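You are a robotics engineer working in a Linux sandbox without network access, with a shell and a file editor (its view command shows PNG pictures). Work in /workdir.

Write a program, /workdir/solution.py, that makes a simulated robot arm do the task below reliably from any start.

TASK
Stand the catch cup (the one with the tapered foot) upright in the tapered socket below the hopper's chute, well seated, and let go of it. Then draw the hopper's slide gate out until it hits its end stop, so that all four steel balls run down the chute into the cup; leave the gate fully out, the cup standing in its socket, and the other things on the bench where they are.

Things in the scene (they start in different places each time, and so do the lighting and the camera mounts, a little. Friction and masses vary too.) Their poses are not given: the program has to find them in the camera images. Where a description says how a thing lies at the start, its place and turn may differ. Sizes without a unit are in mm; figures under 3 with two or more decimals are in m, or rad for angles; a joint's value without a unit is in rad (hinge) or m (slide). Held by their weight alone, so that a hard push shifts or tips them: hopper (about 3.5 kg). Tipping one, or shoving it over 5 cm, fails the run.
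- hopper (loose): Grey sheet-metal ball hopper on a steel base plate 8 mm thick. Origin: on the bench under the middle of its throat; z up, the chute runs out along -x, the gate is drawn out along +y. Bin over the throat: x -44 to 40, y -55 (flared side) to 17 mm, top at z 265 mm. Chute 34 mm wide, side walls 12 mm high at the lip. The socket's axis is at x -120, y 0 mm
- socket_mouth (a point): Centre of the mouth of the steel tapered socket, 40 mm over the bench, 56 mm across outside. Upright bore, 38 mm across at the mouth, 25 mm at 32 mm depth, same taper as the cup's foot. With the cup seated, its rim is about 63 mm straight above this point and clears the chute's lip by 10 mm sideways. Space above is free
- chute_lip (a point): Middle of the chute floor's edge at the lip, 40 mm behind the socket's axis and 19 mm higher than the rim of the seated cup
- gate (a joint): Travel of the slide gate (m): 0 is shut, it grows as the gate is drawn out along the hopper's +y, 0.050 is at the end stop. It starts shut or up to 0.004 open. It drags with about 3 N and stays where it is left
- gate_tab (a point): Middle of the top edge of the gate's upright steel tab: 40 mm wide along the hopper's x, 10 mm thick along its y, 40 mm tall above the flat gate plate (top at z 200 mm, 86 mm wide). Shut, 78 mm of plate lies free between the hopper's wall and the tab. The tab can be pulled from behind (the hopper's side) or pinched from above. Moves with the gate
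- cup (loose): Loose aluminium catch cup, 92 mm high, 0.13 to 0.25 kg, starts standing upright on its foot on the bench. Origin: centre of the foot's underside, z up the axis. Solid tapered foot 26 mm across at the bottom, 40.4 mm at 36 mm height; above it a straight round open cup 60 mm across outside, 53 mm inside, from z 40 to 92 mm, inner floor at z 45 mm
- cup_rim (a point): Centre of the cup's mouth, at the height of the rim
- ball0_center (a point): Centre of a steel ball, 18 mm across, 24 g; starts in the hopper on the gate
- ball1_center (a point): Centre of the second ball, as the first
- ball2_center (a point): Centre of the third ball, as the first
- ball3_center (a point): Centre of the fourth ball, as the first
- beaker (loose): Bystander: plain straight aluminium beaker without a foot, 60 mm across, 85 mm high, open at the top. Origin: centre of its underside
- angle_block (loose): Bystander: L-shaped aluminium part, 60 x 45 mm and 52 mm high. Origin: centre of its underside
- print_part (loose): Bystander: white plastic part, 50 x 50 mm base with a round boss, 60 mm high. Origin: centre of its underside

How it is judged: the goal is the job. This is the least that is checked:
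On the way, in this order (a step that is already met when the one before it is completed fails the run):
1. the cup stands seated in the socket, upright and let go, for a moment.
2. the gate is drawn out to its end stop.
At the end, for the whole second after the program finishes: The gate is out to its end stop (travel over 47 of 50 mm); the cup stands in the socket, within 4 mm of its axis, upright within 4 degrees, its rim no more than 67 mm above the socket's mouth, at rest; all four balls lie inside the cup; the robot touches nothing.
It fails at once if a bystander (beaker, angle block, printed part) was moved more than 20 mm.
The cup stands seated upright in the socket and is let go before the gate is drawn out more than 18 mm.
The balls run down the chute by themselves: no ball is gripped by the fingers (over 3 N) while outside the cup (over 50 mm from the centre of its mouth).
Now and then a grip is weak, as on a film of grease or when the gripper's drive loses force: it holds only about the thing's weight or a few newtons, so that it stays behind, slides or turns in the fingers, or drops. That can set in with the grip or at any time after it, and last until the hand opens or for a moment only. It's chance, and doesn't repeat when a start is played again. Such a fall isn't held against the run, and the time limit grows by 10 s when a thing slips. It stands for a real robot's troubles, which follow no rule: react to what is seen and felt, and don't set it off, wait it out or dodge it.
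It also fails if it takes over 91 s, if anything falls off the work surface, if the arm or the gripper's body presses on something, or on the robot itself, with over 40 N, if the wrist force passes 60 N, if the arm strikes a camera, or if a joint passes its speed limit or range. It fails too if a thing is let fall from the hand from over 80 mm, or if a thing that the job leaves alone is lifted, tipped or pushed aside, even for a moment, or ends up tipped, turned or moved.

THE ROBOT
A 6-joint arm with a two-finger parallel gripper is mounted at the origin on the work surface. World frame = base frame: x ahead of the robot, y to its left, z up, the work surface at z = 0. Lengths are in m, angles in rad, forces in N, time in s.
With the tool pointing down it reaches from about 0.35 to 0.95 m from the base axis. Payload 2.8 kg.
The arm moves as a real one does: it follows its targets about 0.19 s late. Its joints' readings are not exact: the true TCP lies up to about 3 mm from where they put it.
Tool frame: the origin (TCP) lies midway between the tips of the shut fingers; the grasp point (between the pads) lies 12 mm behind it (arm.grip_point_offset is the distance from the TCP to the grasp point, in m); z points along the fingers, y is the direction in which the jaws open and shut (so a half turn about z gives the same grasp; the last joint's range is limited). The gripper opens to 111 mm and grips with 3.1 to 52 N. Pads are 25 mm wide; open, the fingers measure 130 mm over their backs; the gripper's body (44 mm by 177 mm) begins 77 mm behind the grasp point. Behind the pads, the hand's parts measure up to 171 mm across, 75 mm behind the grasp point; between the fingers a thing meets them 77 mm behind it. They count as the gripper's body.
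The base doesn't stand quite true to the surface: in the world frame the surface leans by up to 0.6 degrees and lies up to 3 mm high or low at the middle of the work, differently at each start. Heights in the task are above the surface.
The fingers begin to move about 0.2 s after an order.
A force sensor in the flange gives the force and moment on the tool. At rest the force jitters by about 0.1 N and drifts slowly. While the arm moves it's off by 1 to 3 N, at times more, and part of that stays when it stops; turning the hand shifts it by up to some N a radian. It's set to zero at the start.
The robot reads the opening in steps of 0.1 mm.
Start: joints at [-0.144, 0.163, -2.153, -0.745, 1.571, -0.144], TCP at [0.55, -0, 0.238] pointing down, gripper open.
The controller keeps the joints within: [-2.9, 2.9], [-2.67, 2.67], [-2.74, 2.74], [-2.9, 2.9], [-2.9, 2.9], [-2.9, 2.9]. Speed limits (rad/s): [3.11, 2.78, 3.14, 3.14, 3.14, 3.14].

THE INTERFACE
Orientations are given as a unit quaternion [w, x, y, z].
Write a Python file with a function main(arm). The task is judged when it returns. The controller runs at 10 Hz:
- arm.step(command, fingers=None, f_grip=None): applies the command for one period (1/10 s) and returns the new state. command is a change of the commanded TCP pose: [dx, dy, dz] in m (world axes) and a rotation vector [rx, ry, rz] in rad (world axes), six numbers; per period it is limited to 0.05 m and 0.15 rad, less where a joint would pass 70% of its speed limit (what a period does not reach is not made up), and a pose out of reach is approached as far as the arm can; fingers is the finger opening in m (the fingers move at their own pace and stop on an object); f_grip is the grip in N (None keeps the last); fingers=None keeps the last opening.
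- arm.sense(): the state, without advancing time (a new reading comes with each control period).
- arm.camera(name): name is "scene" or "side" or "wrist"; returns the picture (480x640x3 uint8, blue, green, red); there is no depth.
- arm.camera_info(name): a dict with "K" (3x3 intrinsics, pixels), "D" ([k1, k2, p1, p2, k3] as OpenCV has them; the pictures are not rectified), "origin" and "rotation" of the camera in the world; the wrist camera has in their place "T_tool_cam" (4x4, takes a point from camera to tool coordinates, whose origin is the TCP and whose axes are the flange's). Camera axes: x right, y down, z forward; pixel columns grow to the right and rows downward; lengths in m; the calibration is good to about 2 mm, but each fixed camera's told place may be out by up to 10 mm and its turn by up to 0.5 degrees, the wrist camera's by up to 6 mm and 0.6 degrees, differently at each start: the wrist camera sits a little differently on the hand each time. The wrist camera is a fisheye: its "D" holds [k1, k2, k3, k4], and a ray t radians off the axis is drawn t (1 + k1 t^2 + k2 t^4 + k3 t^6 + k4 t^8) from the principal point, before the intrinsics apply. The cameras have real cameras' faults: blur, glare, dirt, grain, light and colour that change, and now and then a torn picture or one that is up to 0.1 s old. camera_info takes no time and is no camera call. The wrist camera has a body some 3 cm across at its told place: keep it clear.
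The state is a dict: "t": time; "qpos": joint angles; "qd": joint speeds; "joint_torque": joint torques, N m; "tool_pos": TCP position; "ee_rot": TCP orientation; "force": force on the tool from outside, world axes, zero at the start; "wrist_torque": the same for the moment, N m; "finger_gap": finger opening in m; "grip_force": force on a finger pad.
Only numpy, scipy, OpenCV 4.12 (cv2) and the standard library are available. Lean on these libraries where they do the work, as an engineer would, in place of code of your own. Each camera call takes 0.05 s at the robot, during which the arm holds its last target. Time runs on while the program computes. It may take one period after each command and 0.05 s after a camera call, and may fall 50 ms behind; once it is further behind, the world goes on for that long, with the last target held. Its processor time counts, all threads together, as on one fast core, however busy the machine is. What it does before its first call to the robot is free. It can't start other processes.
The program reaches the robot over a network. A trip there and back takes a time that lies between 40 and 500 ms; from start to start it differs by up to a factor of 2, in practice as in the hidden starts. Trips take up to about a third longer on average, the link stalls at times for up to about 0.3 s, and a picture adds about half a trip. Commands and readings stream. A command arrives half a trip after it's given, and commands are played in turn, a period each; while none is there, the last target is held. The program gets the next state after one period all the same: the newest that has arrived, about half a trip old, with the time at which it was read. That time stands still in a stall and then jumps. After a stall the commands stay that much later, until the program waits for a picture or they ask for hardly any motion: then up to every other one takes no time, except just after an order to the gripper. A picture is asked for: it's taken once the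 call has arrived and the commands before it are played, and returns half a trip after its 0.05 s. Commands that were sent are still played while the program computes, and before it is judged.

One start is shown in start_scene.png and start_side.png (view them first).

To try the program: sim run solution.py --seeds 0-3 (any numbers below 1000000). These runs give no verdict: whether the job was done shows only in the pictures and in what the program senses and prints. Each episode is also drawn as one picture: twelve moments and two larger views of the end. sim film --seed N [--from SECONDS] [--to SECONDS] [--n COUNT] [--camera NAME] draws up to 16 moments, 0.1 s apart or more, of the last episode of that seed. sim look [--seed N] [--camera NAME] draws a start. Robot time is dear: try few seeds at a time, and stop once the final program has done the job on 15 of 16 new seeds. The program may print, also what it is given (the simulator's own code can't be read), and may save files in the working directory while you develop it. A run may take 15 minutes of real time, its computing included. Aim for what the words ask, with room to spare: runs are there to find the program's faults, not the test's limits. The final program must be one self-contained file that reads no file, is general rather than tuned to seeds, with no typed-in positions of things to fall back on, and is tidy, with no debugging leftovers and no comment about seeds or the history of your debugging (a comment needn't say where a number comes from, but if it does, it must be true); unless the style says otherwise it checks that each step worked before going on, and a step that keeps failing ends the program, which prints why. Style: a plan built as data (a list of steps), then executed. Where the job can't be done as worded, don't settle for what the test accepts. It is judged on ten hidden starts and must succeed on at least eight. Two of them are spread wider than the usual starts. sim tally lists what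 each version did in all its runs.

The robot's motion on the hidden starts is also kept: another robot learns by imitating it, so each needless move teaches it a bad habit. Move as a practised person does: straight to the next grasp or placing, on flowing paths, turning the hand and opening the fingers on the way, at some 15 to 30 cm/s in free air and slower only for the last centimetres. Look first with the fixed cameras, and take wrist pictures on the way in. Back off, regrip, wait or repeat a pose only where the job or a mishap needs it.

View /workdir/start_scene.png

View /workdir/start_side.png

```bash
cd /workdir; ls -la; sim --help; sim run --help; sim look --help; sim film --help; nproc; python3 -V
```

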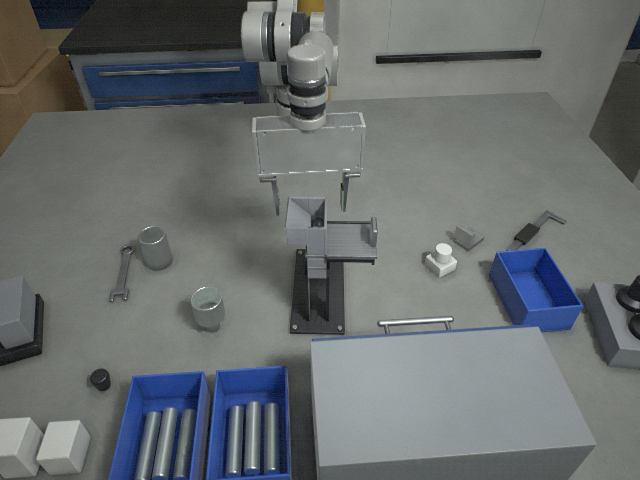

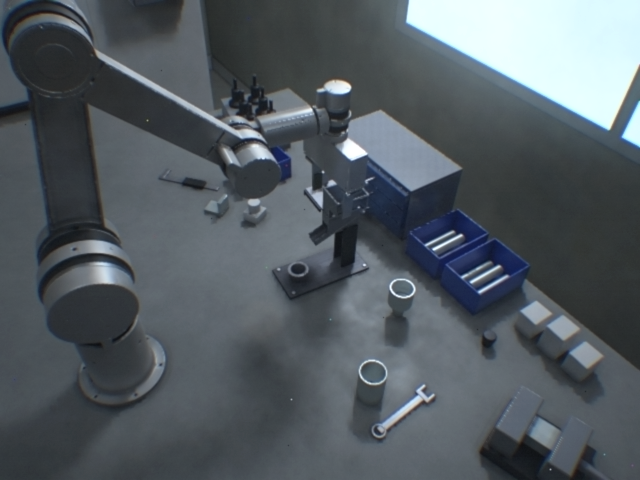

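```text
total 780
drwxr-xr-x  3 agent agent   4096 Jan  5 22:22 .
drwxr-xr-x 23 root  root    4096 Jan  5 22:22 ..
drwxr-xr-x  2 agent agent   4096 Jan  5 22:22 pics
-rw-r--r--  1 agent agent 446557 Jan  1  1970 start_scene.png
-rw-r--r--  1 agent agent 335559 Jan  1  1970 start_side.png
usage: sim [-h] {run,look,film,tally} ...

positional arguments:
  {run,look,film,tally}

options:
  -h, --help            show this help message and exit
usage: sim run [-h] [--seeds SEEDS] [--film] program

positional arguments:
  program

options:
  -h, --help     show this help message and exit
  --seeds SEEDS
  --film
usage: sim look [-h] [--seed SEED] [--camera CAMERA]

options:
  -h, --help       show this help message and exit
  --seed SEED
  --camera CAMERA
usage: sim film [-h] [--seed SEED] [--from START] [--to STOP] [--n N]
                [--camera CAMERA]

options:
  -h, --help       show this help message and exit
  --seed SEED
  --from START
  --to STOP
  --n N
  --camera CAMERA
4
Python 3.13.15
```

```bash
cd /workdir; time sim look --seed 1; sim look --seed 1 --camera wrist; sim look --seed 1 --camera side; ls -la pics; python3 -c "import cv2,scipy,numpy;print(cv2.__version__,scipy.__version__,numpy.__version__)"; pip list 2>/dev/null
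```

```text
picture: /workdir/pics/look_1.png
picture: /workdir/pics/look_2.png
picture: /workdir/pics/look_3.png
total 1044
drwxr-xr-x 2 agent agent   4096 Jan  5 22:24 .
drwxr-xr-x 3 agent agent   4096 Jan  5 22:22 ..
-rw-r--r-- 1 agent agent 389374 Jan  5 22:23 look_1.png
-rw-r--r-- 1 agent agent 350806 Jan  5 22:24 look_2.png
-rw-r--r-- 1 agent agent 311833 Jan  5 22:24 look_3.png
4.12.0 1.16.1 2.3.5

real	0m1.991s
user	0m0.022s
sys	0m0.011s
```

View /workdir/pics/look_1.png

View /workdir/pics/look_2.png

View /workdir/pics/look_3.png

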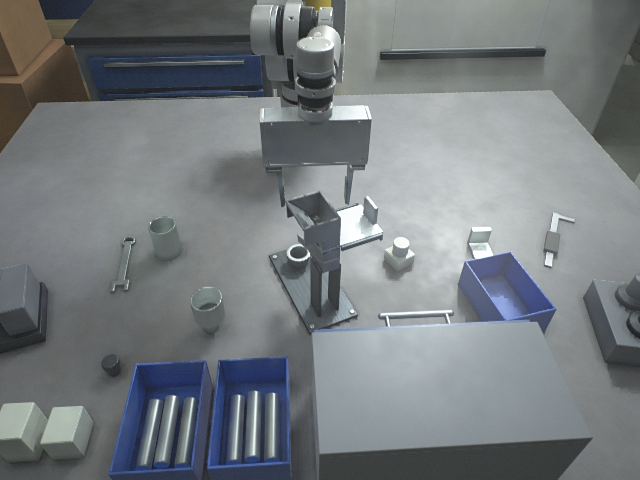

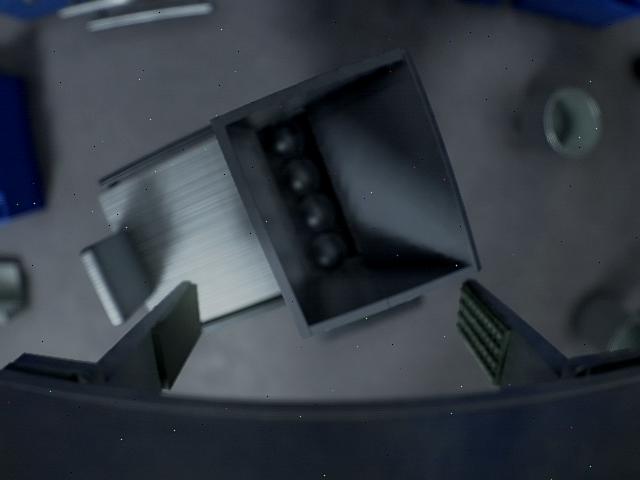

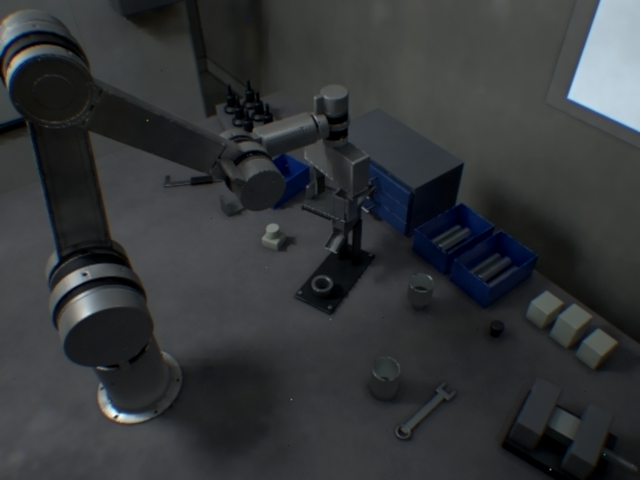

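```bash
cd /workdir; mkdir -p looks data; for s in $(seq 0 23); do for c in scene side wrist; do p=$(sim look --seed $s --camera $c | awk '{print $2}'); mv $p looks/${s}_$c.png; done; done
cat > mont.py <<'E'
import cv2,numpy as np,sys
def mont(ims,cols,out,scale=1):
    ims=[cv2.resize(i,None,fx=scale,fy=scale,interpolation=cv2.INTER_CUBIC if scale>1 else cv2.INTER_AREA) for i in ims]
    while len(ims)%cols: ims.append(ims[0]*0)
    cv2.imwrite(out,np.vstack([np.hstack(ims[i:i+cols]) for i in range(0,len(ims),cols)]))
if __name__=='__main__':
    mont([cv2.imread(f'looks/{s}_scene.png')[130:400,80:560] for s in range(24)],4,'m_scene.png')
    mont([cv2.imread(f'looks/{s}_side.png')[130:450,160:520] for s in range(24)],6,'m_side.png',.9)
    mont([cv2.imread(f'looks/{s}_wrist.png') for s in range(24)],6,'m_wrist.png',.5)
E
python3 mont.py
cat > probe0.py <<'E'
import numpy as np
np.set_printoptions(precision=4,suppress=True)
def main(arm):
    for c in ('scene','side','wrist'): print(c,arm.camera_info(c))
    print(arm.sense(), arm.grip_point_offset)
    for c in ('scene','side','wrist'):
        arm.camera(c); print(arm.sense()['t'])
E
sim run probe0.py --seeds 0
```

View /workdir/m_scene.png

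View /workdir/m_side.png

View /workdir/m_wrist.png

```text
seed 0: ran (1.89 s)
  peaks (forces smoothed over 0.04 s; joint_speed as a share of its limit): {'wrist_N': 0.02, 'joint_speed': 0.0}
  printed:
    scene {'K': array([[489.59,   0.  , 316.41],
           [  0.  , 489.59, 217.19],
           [  0.  ,   0.  ,   1.  ]]), 'D': array([0., 0., 0., 0., 0.]), 'origin': array([ 1.2437, -0.0294,  0.8598]), 'rotation': array([-0.29  ,  0.6535,  0.643 , -0.2746])}
    side {'K': array([[537.22,   0.  , 319.5 ],
           [  0.  , 537.22, 239.5 ],
           [  0.  ,   0.  ,   1.  ]]), 'D': array([0., 0., 0., 0., 0.]), 'origin': array([-0.0331, -0.7756,  1.0467]), 'rotation': array([-0.3734,  0.877 , -0.2783,  0.1179])}
    wrist {'K': array([[419.3,   0. , 319.5],
           [  0. , 419. , 239.5],
           [  0. ,   0. ,   1. ]]), 'D': array([-0.012,  0.   ,  0.   ,  0.   ]), 'T_tool_cam': array([[ 0.0002, -0.9705, -0.2411,  0.068 ],
           [ 1.    ,  0.0004, -0.0005, -0.0078],
           [ 0.0006, -0.2411,  0.9705, -0.1629],
           [ 0.    ,  0.    ,  0.    ,  1.    ]])}
    {'t': 0.0, 'qpos': array([-0.1444,  0.1631, -2.1538, -0.7445,  1.5708, -0.1444]), 'qd': array([ 0.0007, -0.0001, -0.0014,  0.0007, -0.0008, -0.    ]), 'joint_torque': array([ -0.1286, -30.2163,  22.3603,  -4.3757,  -0.0062,   0.0032]), 'tool_pos': array([0.5495, 0.0001, 0.2378]), 'ee_rot': array([-0.0001,  1.    ,  0.    , -0.0008]), 'force': array([0., 0., 0.]), 'wrist_torque': array([-0.    , -0.0005,  0.0003]), 'grip_force': 0.0, 'finger_gap': 0.110962} 0.0115
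    0.1417
    0.3667
    0.5417
1 run
```

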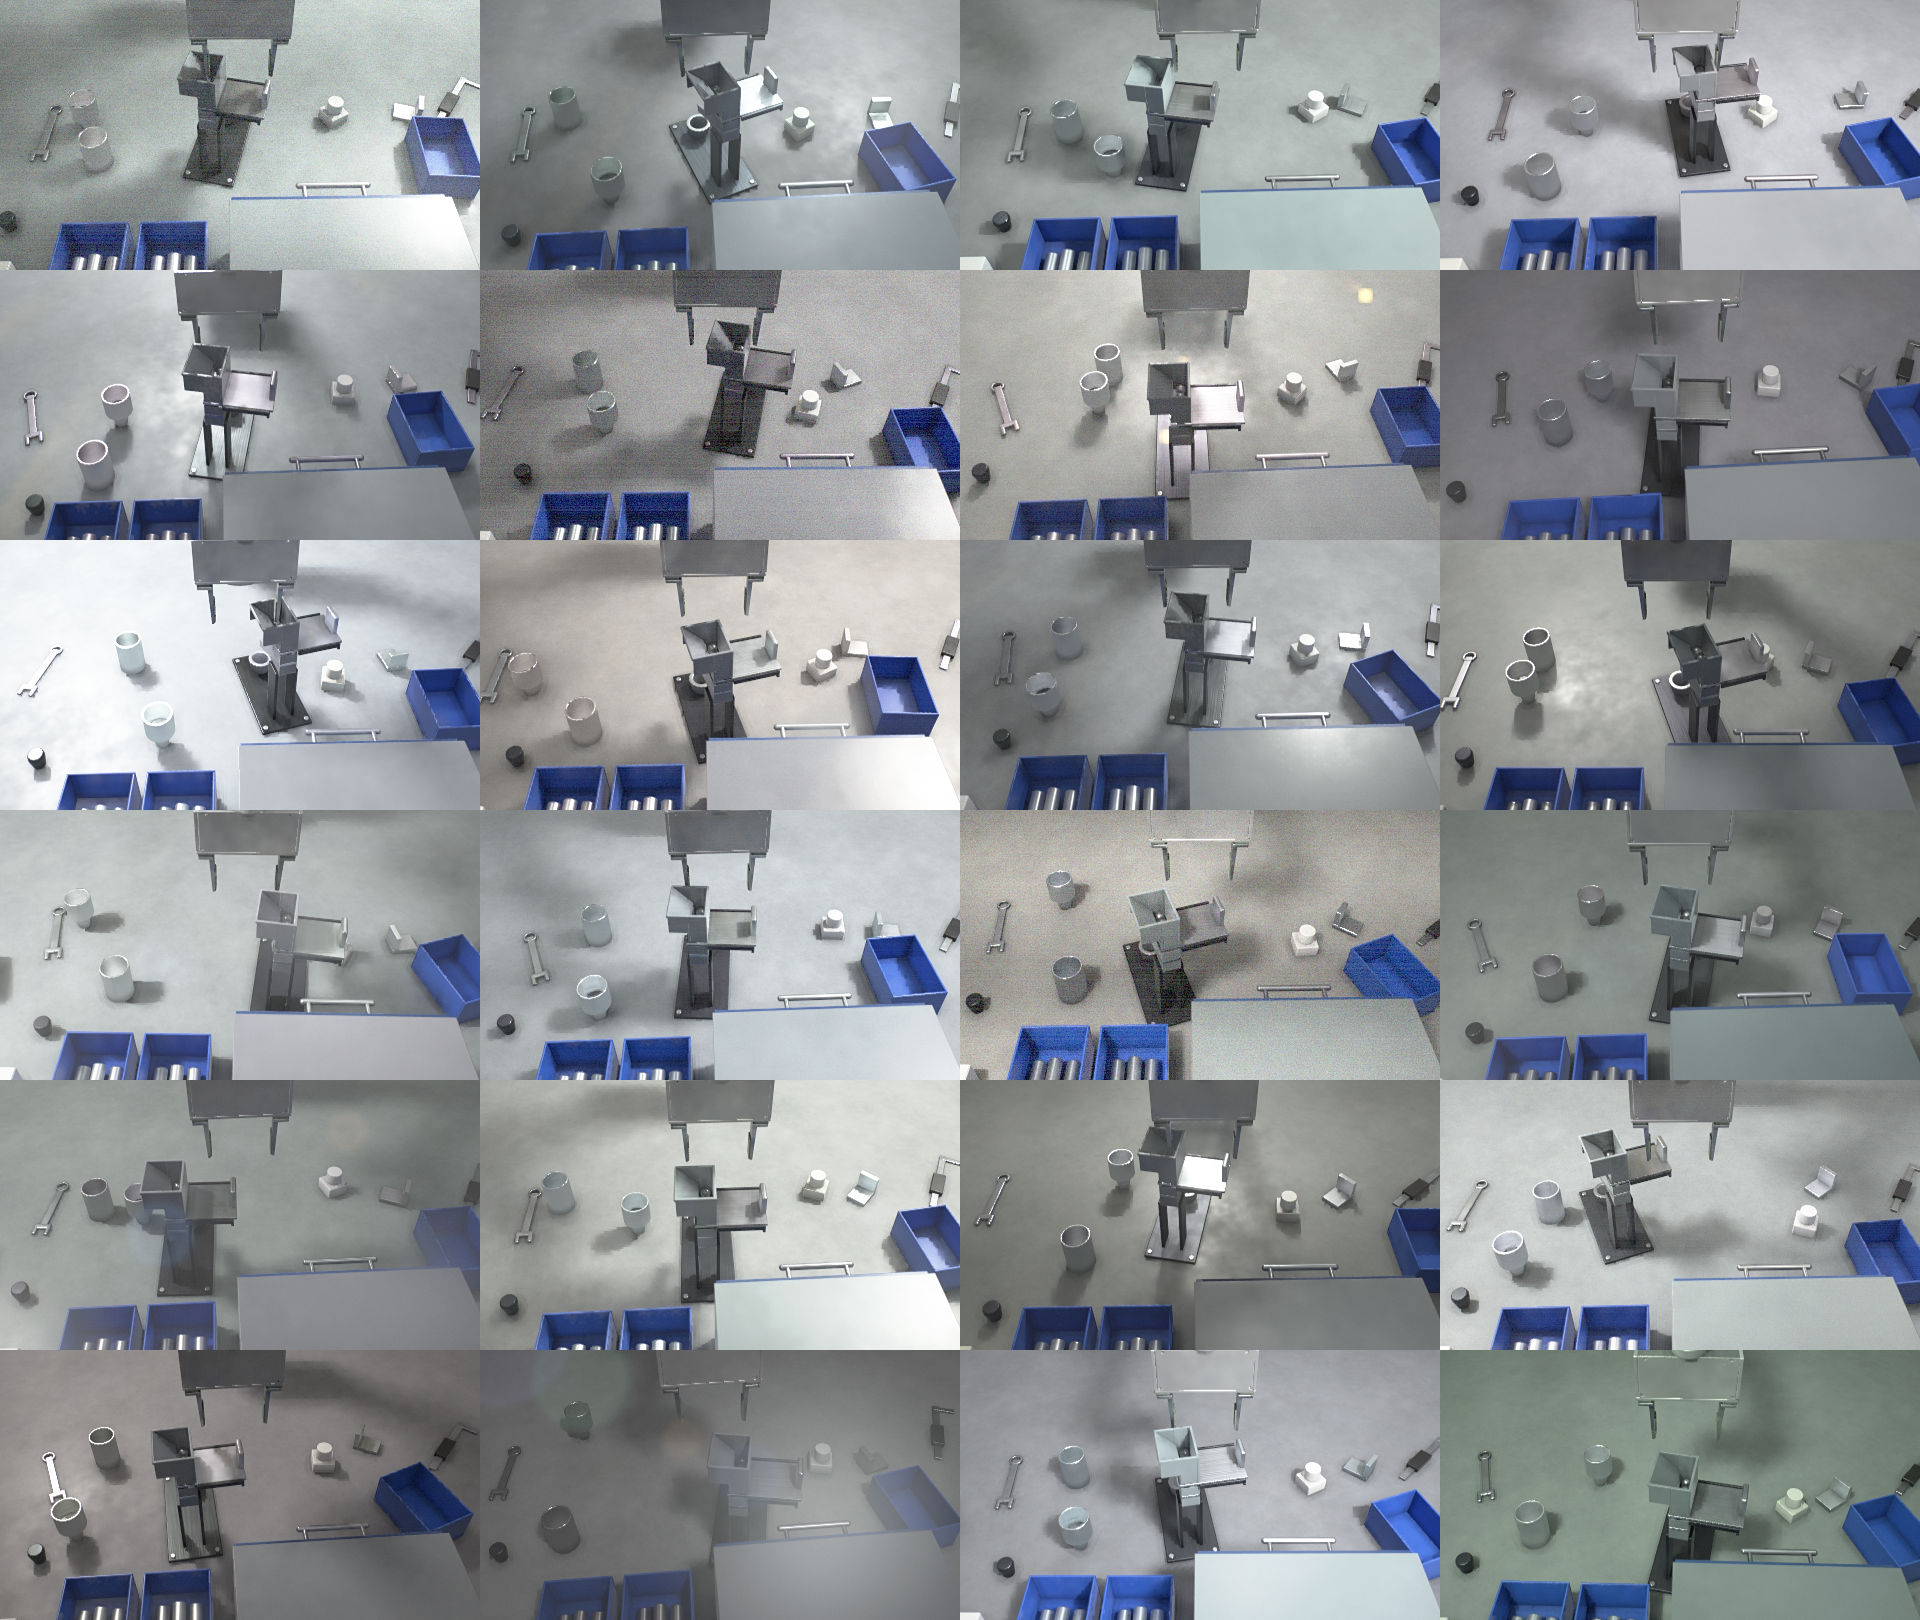

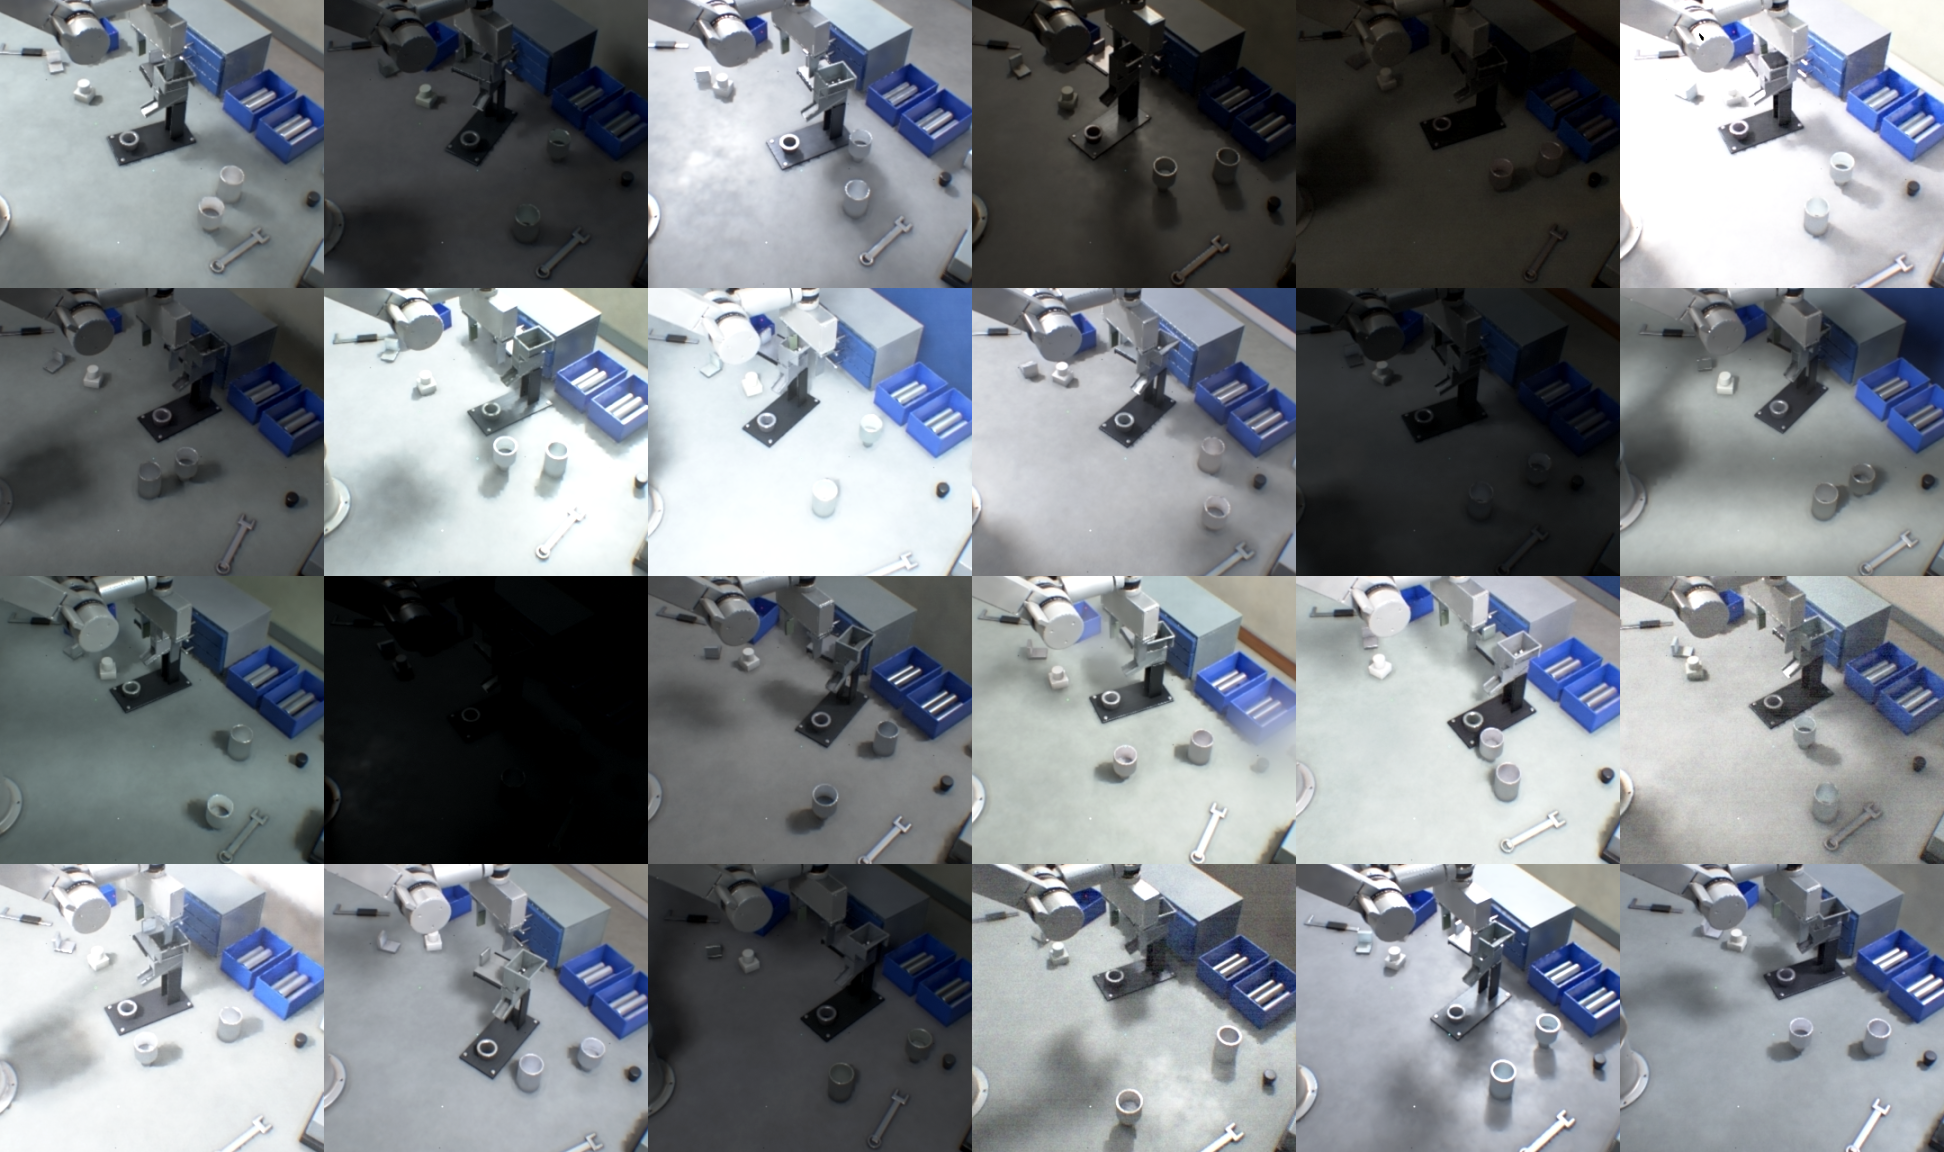

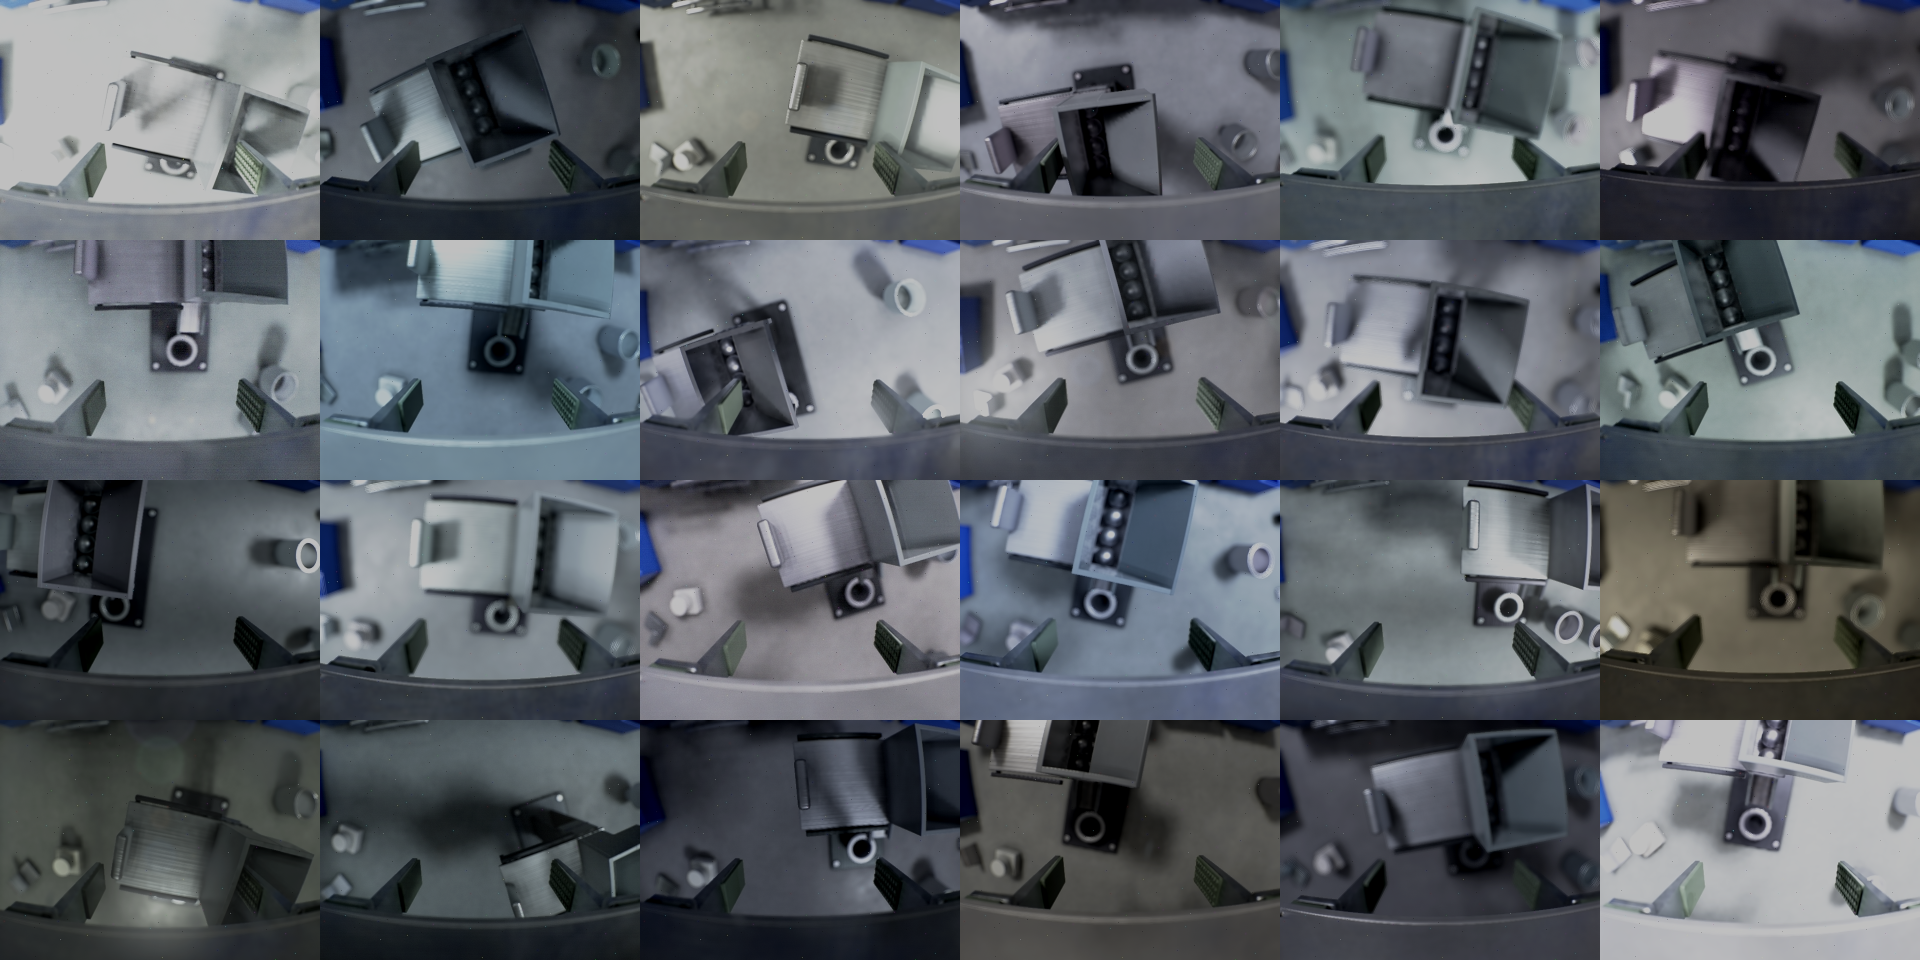

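```bash
cd /workdir; cat > probe1.py <<'E'
import numpy as np,pickle
np.set_printoptions(precision=4,suppress=True)
def main(arm):
    d={'info':{c:arm.camera_info(c) for c in ('scene','side','wrist')},'state':arm.sense(),'img':{}}
    for k in range(2):
      for c in ('scene','side','wrist'): d['img'].setdefault(c,[]).append(arm.camera(c))
    pickle.dump(d,open('data/last.pkl','wb'))
    print(d['state']['tool_pos'],d['info']['wrist']['T_tool_cam'][:3,3],d['info']['scene']['D'],d['info']['side']['K'][0,0],d['info']['scene']['origin'],d['info']['side']['origin'])
E
for s in $(seq 0 23); do sim run probe1.py --seeds $s | grep -E "ran|\[" ; mv data/last.pkl data/s$s.pkl; done; ls pics
```

```text
seed 0: ran (2.48 s)
    [0.5495 0.0001 0.2378] [ 0.068  -0.0078 -0.1629] [0. 0. 0. 0. 0.] 537.22 [ 1.2437 -0.0294  0.8598] [-0.0331 -0.7756  1.0467]
seed 1: ran (2.66 s)
    [0.5495 0.0001 0.2378] [ 0.068  -0.0078 -0.1629] [0. 0. 0. 0. 0.] 537.22 [ 1.2548 -0.0444  0.8088] [-0.0247 -0.7553  1.0677]
seed 2: ran (2.71 s)
    [0.5495 0.0001 0.2378] [ 0.068  -0.0078 -0.1629] [0. 0. 0. 0. 0.] 537.22 [ 1.2601 -0.021   0.8399] [-0.0381 -0.757   1.0789]
seed 3: ran (3.09 s)
    [0.5495 0.0001 0.2378] [ 0.068  -0.0078 -0.1629] [0. 0. 0. 0. 0.] 537.22 [ 1.2537 -0.0322  0.8459] [-0.0642 -0.7451  1.0408]
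seed 4: ran (3.07 s)
    [0.5495 0.0001 0.2378] [ 0.068  -0.0078 -0.1629] [0. 0. 0. 0. 0.] 537.22 [ 1.2642 -0.0044  0.8423] [-0.0118 -0.7825  1.0851]
seed 5: ran (2.69 s)
    [0.5495 0.0001 0.2378] [ 0.068  -0.0078 -0.1629] [0. 0. 0. 0. 0.] 537.22 [ 1.2519 -0.0415  0.8403] [-0.0525 -0.7687  1.0635]
seed 6: ran (2.86 s)
    [0.5495 0.0001 0.2378] [ 0.068  -0.0078 -0.1629] [0. 0. 0. 0. 0.] 537.22 [ 1.2522 -0.0285  0.8464] [-0.0271 -0.7673  1.0695]
seed 7: ran (2.37 s)
    [0.5495 0.0001 0.2378] [ 0.068  -0.0078 -0.1629] [0. 0. 0. 0. 0.] 537.22 [ 1.2329 -0.0451  0.8204] [-0.0577 -0.7805  1.0637]
seed 8: ran (2.52 s)
    [0.5495 0.0001 0.2378] [ 0.068  -0.0078 -0.1629] [0. 0. 0. 0. 0.] 537.22 [ 1.282  -0.0223  0.8124] [-0.016  -0.7694  1.0918]
seed 9: ran (2.97 s)
    [0.5495 0.0001 0.2378] [ 0.068  -0.0078 -0.1629] [0. 0. 0. 0. 0.] 537.22 [ 1.2542 -0.0124  0.8224] [-0.0137 -0.7481  1.0749]
seed 10: ran (2.83 s)
    [0.5495 0.0001 0.2378] [ 0.068  -0.0078 -0.1629] [0. 0. 0. 0. 0.] 537.22 [ 1.2524 -0.0192  0.8368] [-0.0091 -0.7516  1.092 ]
seed 11: ran (2.44 s)
    [0.5495 0.0001 0.2378] [ 0.068  -0.0078 -0.1629] [0. 0. 0. 0. 0.] 537.22 [ 1.2343 -0.0043  0.8396] [-0.0293 -0.7687  1.0929]
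seed 12: ran (2.48 s)
    [0.5495 0.0001 0.2378] [ 0.068  -0.0078 -0.1629] [0. 0. 0. 0. 0.] 537.22 [ 1.2437 -0.0114  0.8555] [-0.0588 -0.7434  1.085 ]
seed 13: ran (2.98 s)
    [0.5495 0.0001 0.2378] [ 0.068  -0.0078 -0.1629] [0. 0. 0. 0. 0.] 537.22 [ 1.2707 -0.0227  0.8403] [-0.0404 -0.7662  1.0837]
seed 14: ran (2.75 s)
    [0.5495 0.0001 0.2378] [ 0.068  -0.0078 -0.1629] [0. 0. 0. 0. 0.] 537.22 [ 1.2573 -0.0285  0.8378] [-0.0475 -0.7688  1.0671]
seed 15: ran (2.39 s)
    [0.5495 0.0001 0.2378] [ 0.068  -0.0078 -0.1629] [0. 0. 0. 0. 0.] 537.22 [ 1.2427 -0.0549  0.8231] [-0.0407 -0.7642  1.07  ]
seed 16: ran (2.91 s)
    [0.5495 0.0001 0.2378] [ 0.068  -0.0078 -0.1629] [0. 0. 0. 0. 0.] 537.22 [ 1.2703 -0.0213  0.8257] [-0.0143 -0.7781  1.0635]
seed 17: ran (2.78 s)
    [0.5495 0.0001 0.2378] [ 0.068  -0.0078 -0.1629] [0. 0. 0. 0. 0.] 537.22 [ 1.2566 -0.042   0.8437] [-0.0429 -0.7856  1.0485]
seed 18: ran (2.53 s)
    [0.5495 0.0001 0.2378] [ 0.068  -0.0078 -0.1629] [0. 0. 0. 0. 0.] 537.22 [ 1.2494 -0.0209  0.8274] [-0.0551 -0.7594  1.0803]
seed 19: ran (2.73 s)
    [0.5495 0.0001 0.2378] [ 0.068  -0.0079 -0.1629] [0. 0. 0. 0. 0.] 537.22 [ 1.2667 -0.0306  0.8347] [-0.04   -0.7744  1.0677]
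seed 20: ran (2.63 s)
    [0.5495 0.0001 0.2378] [ 0.068  -0.0078 -0.1629] [0. 0. 0. 0. 0.] 537.22 [ 1.2496 -0.0332  0.8632] [-0.0507 -0.7723  1.0623]
seed 21: ran (3.04 s)
    [0.5495 0.0001 0.2378] [ 0.068  -0.0078 -0.1629] [0. 0. 0. 0. 0.] 537.22 [ 1.2511 -0.0403  0.8538] [-0.0338 -0.7516  1.0749]
seed 22: ran (2.85 s)
    [0.5495 0.0001 0.2378] [ 0.068  -0.0078 -0.1629] [0. 0. 0. 0. 0.] 537.22 [ 1.2572 -0.0023  0.8425] [-0.0328 -0.767   1.0766]
seed 23: ran (2.74 s)
    [0.5495 0.0001 0.2378] [ 0.068  -0.0078 -0.1629] [0. 0. 0. 0. 0.] 537.22 [ 1.2447 -0.0138  0.8367] [-0.0539 -0.7695  1.0846]
look_1.png
look_2.png
look_3.png
```

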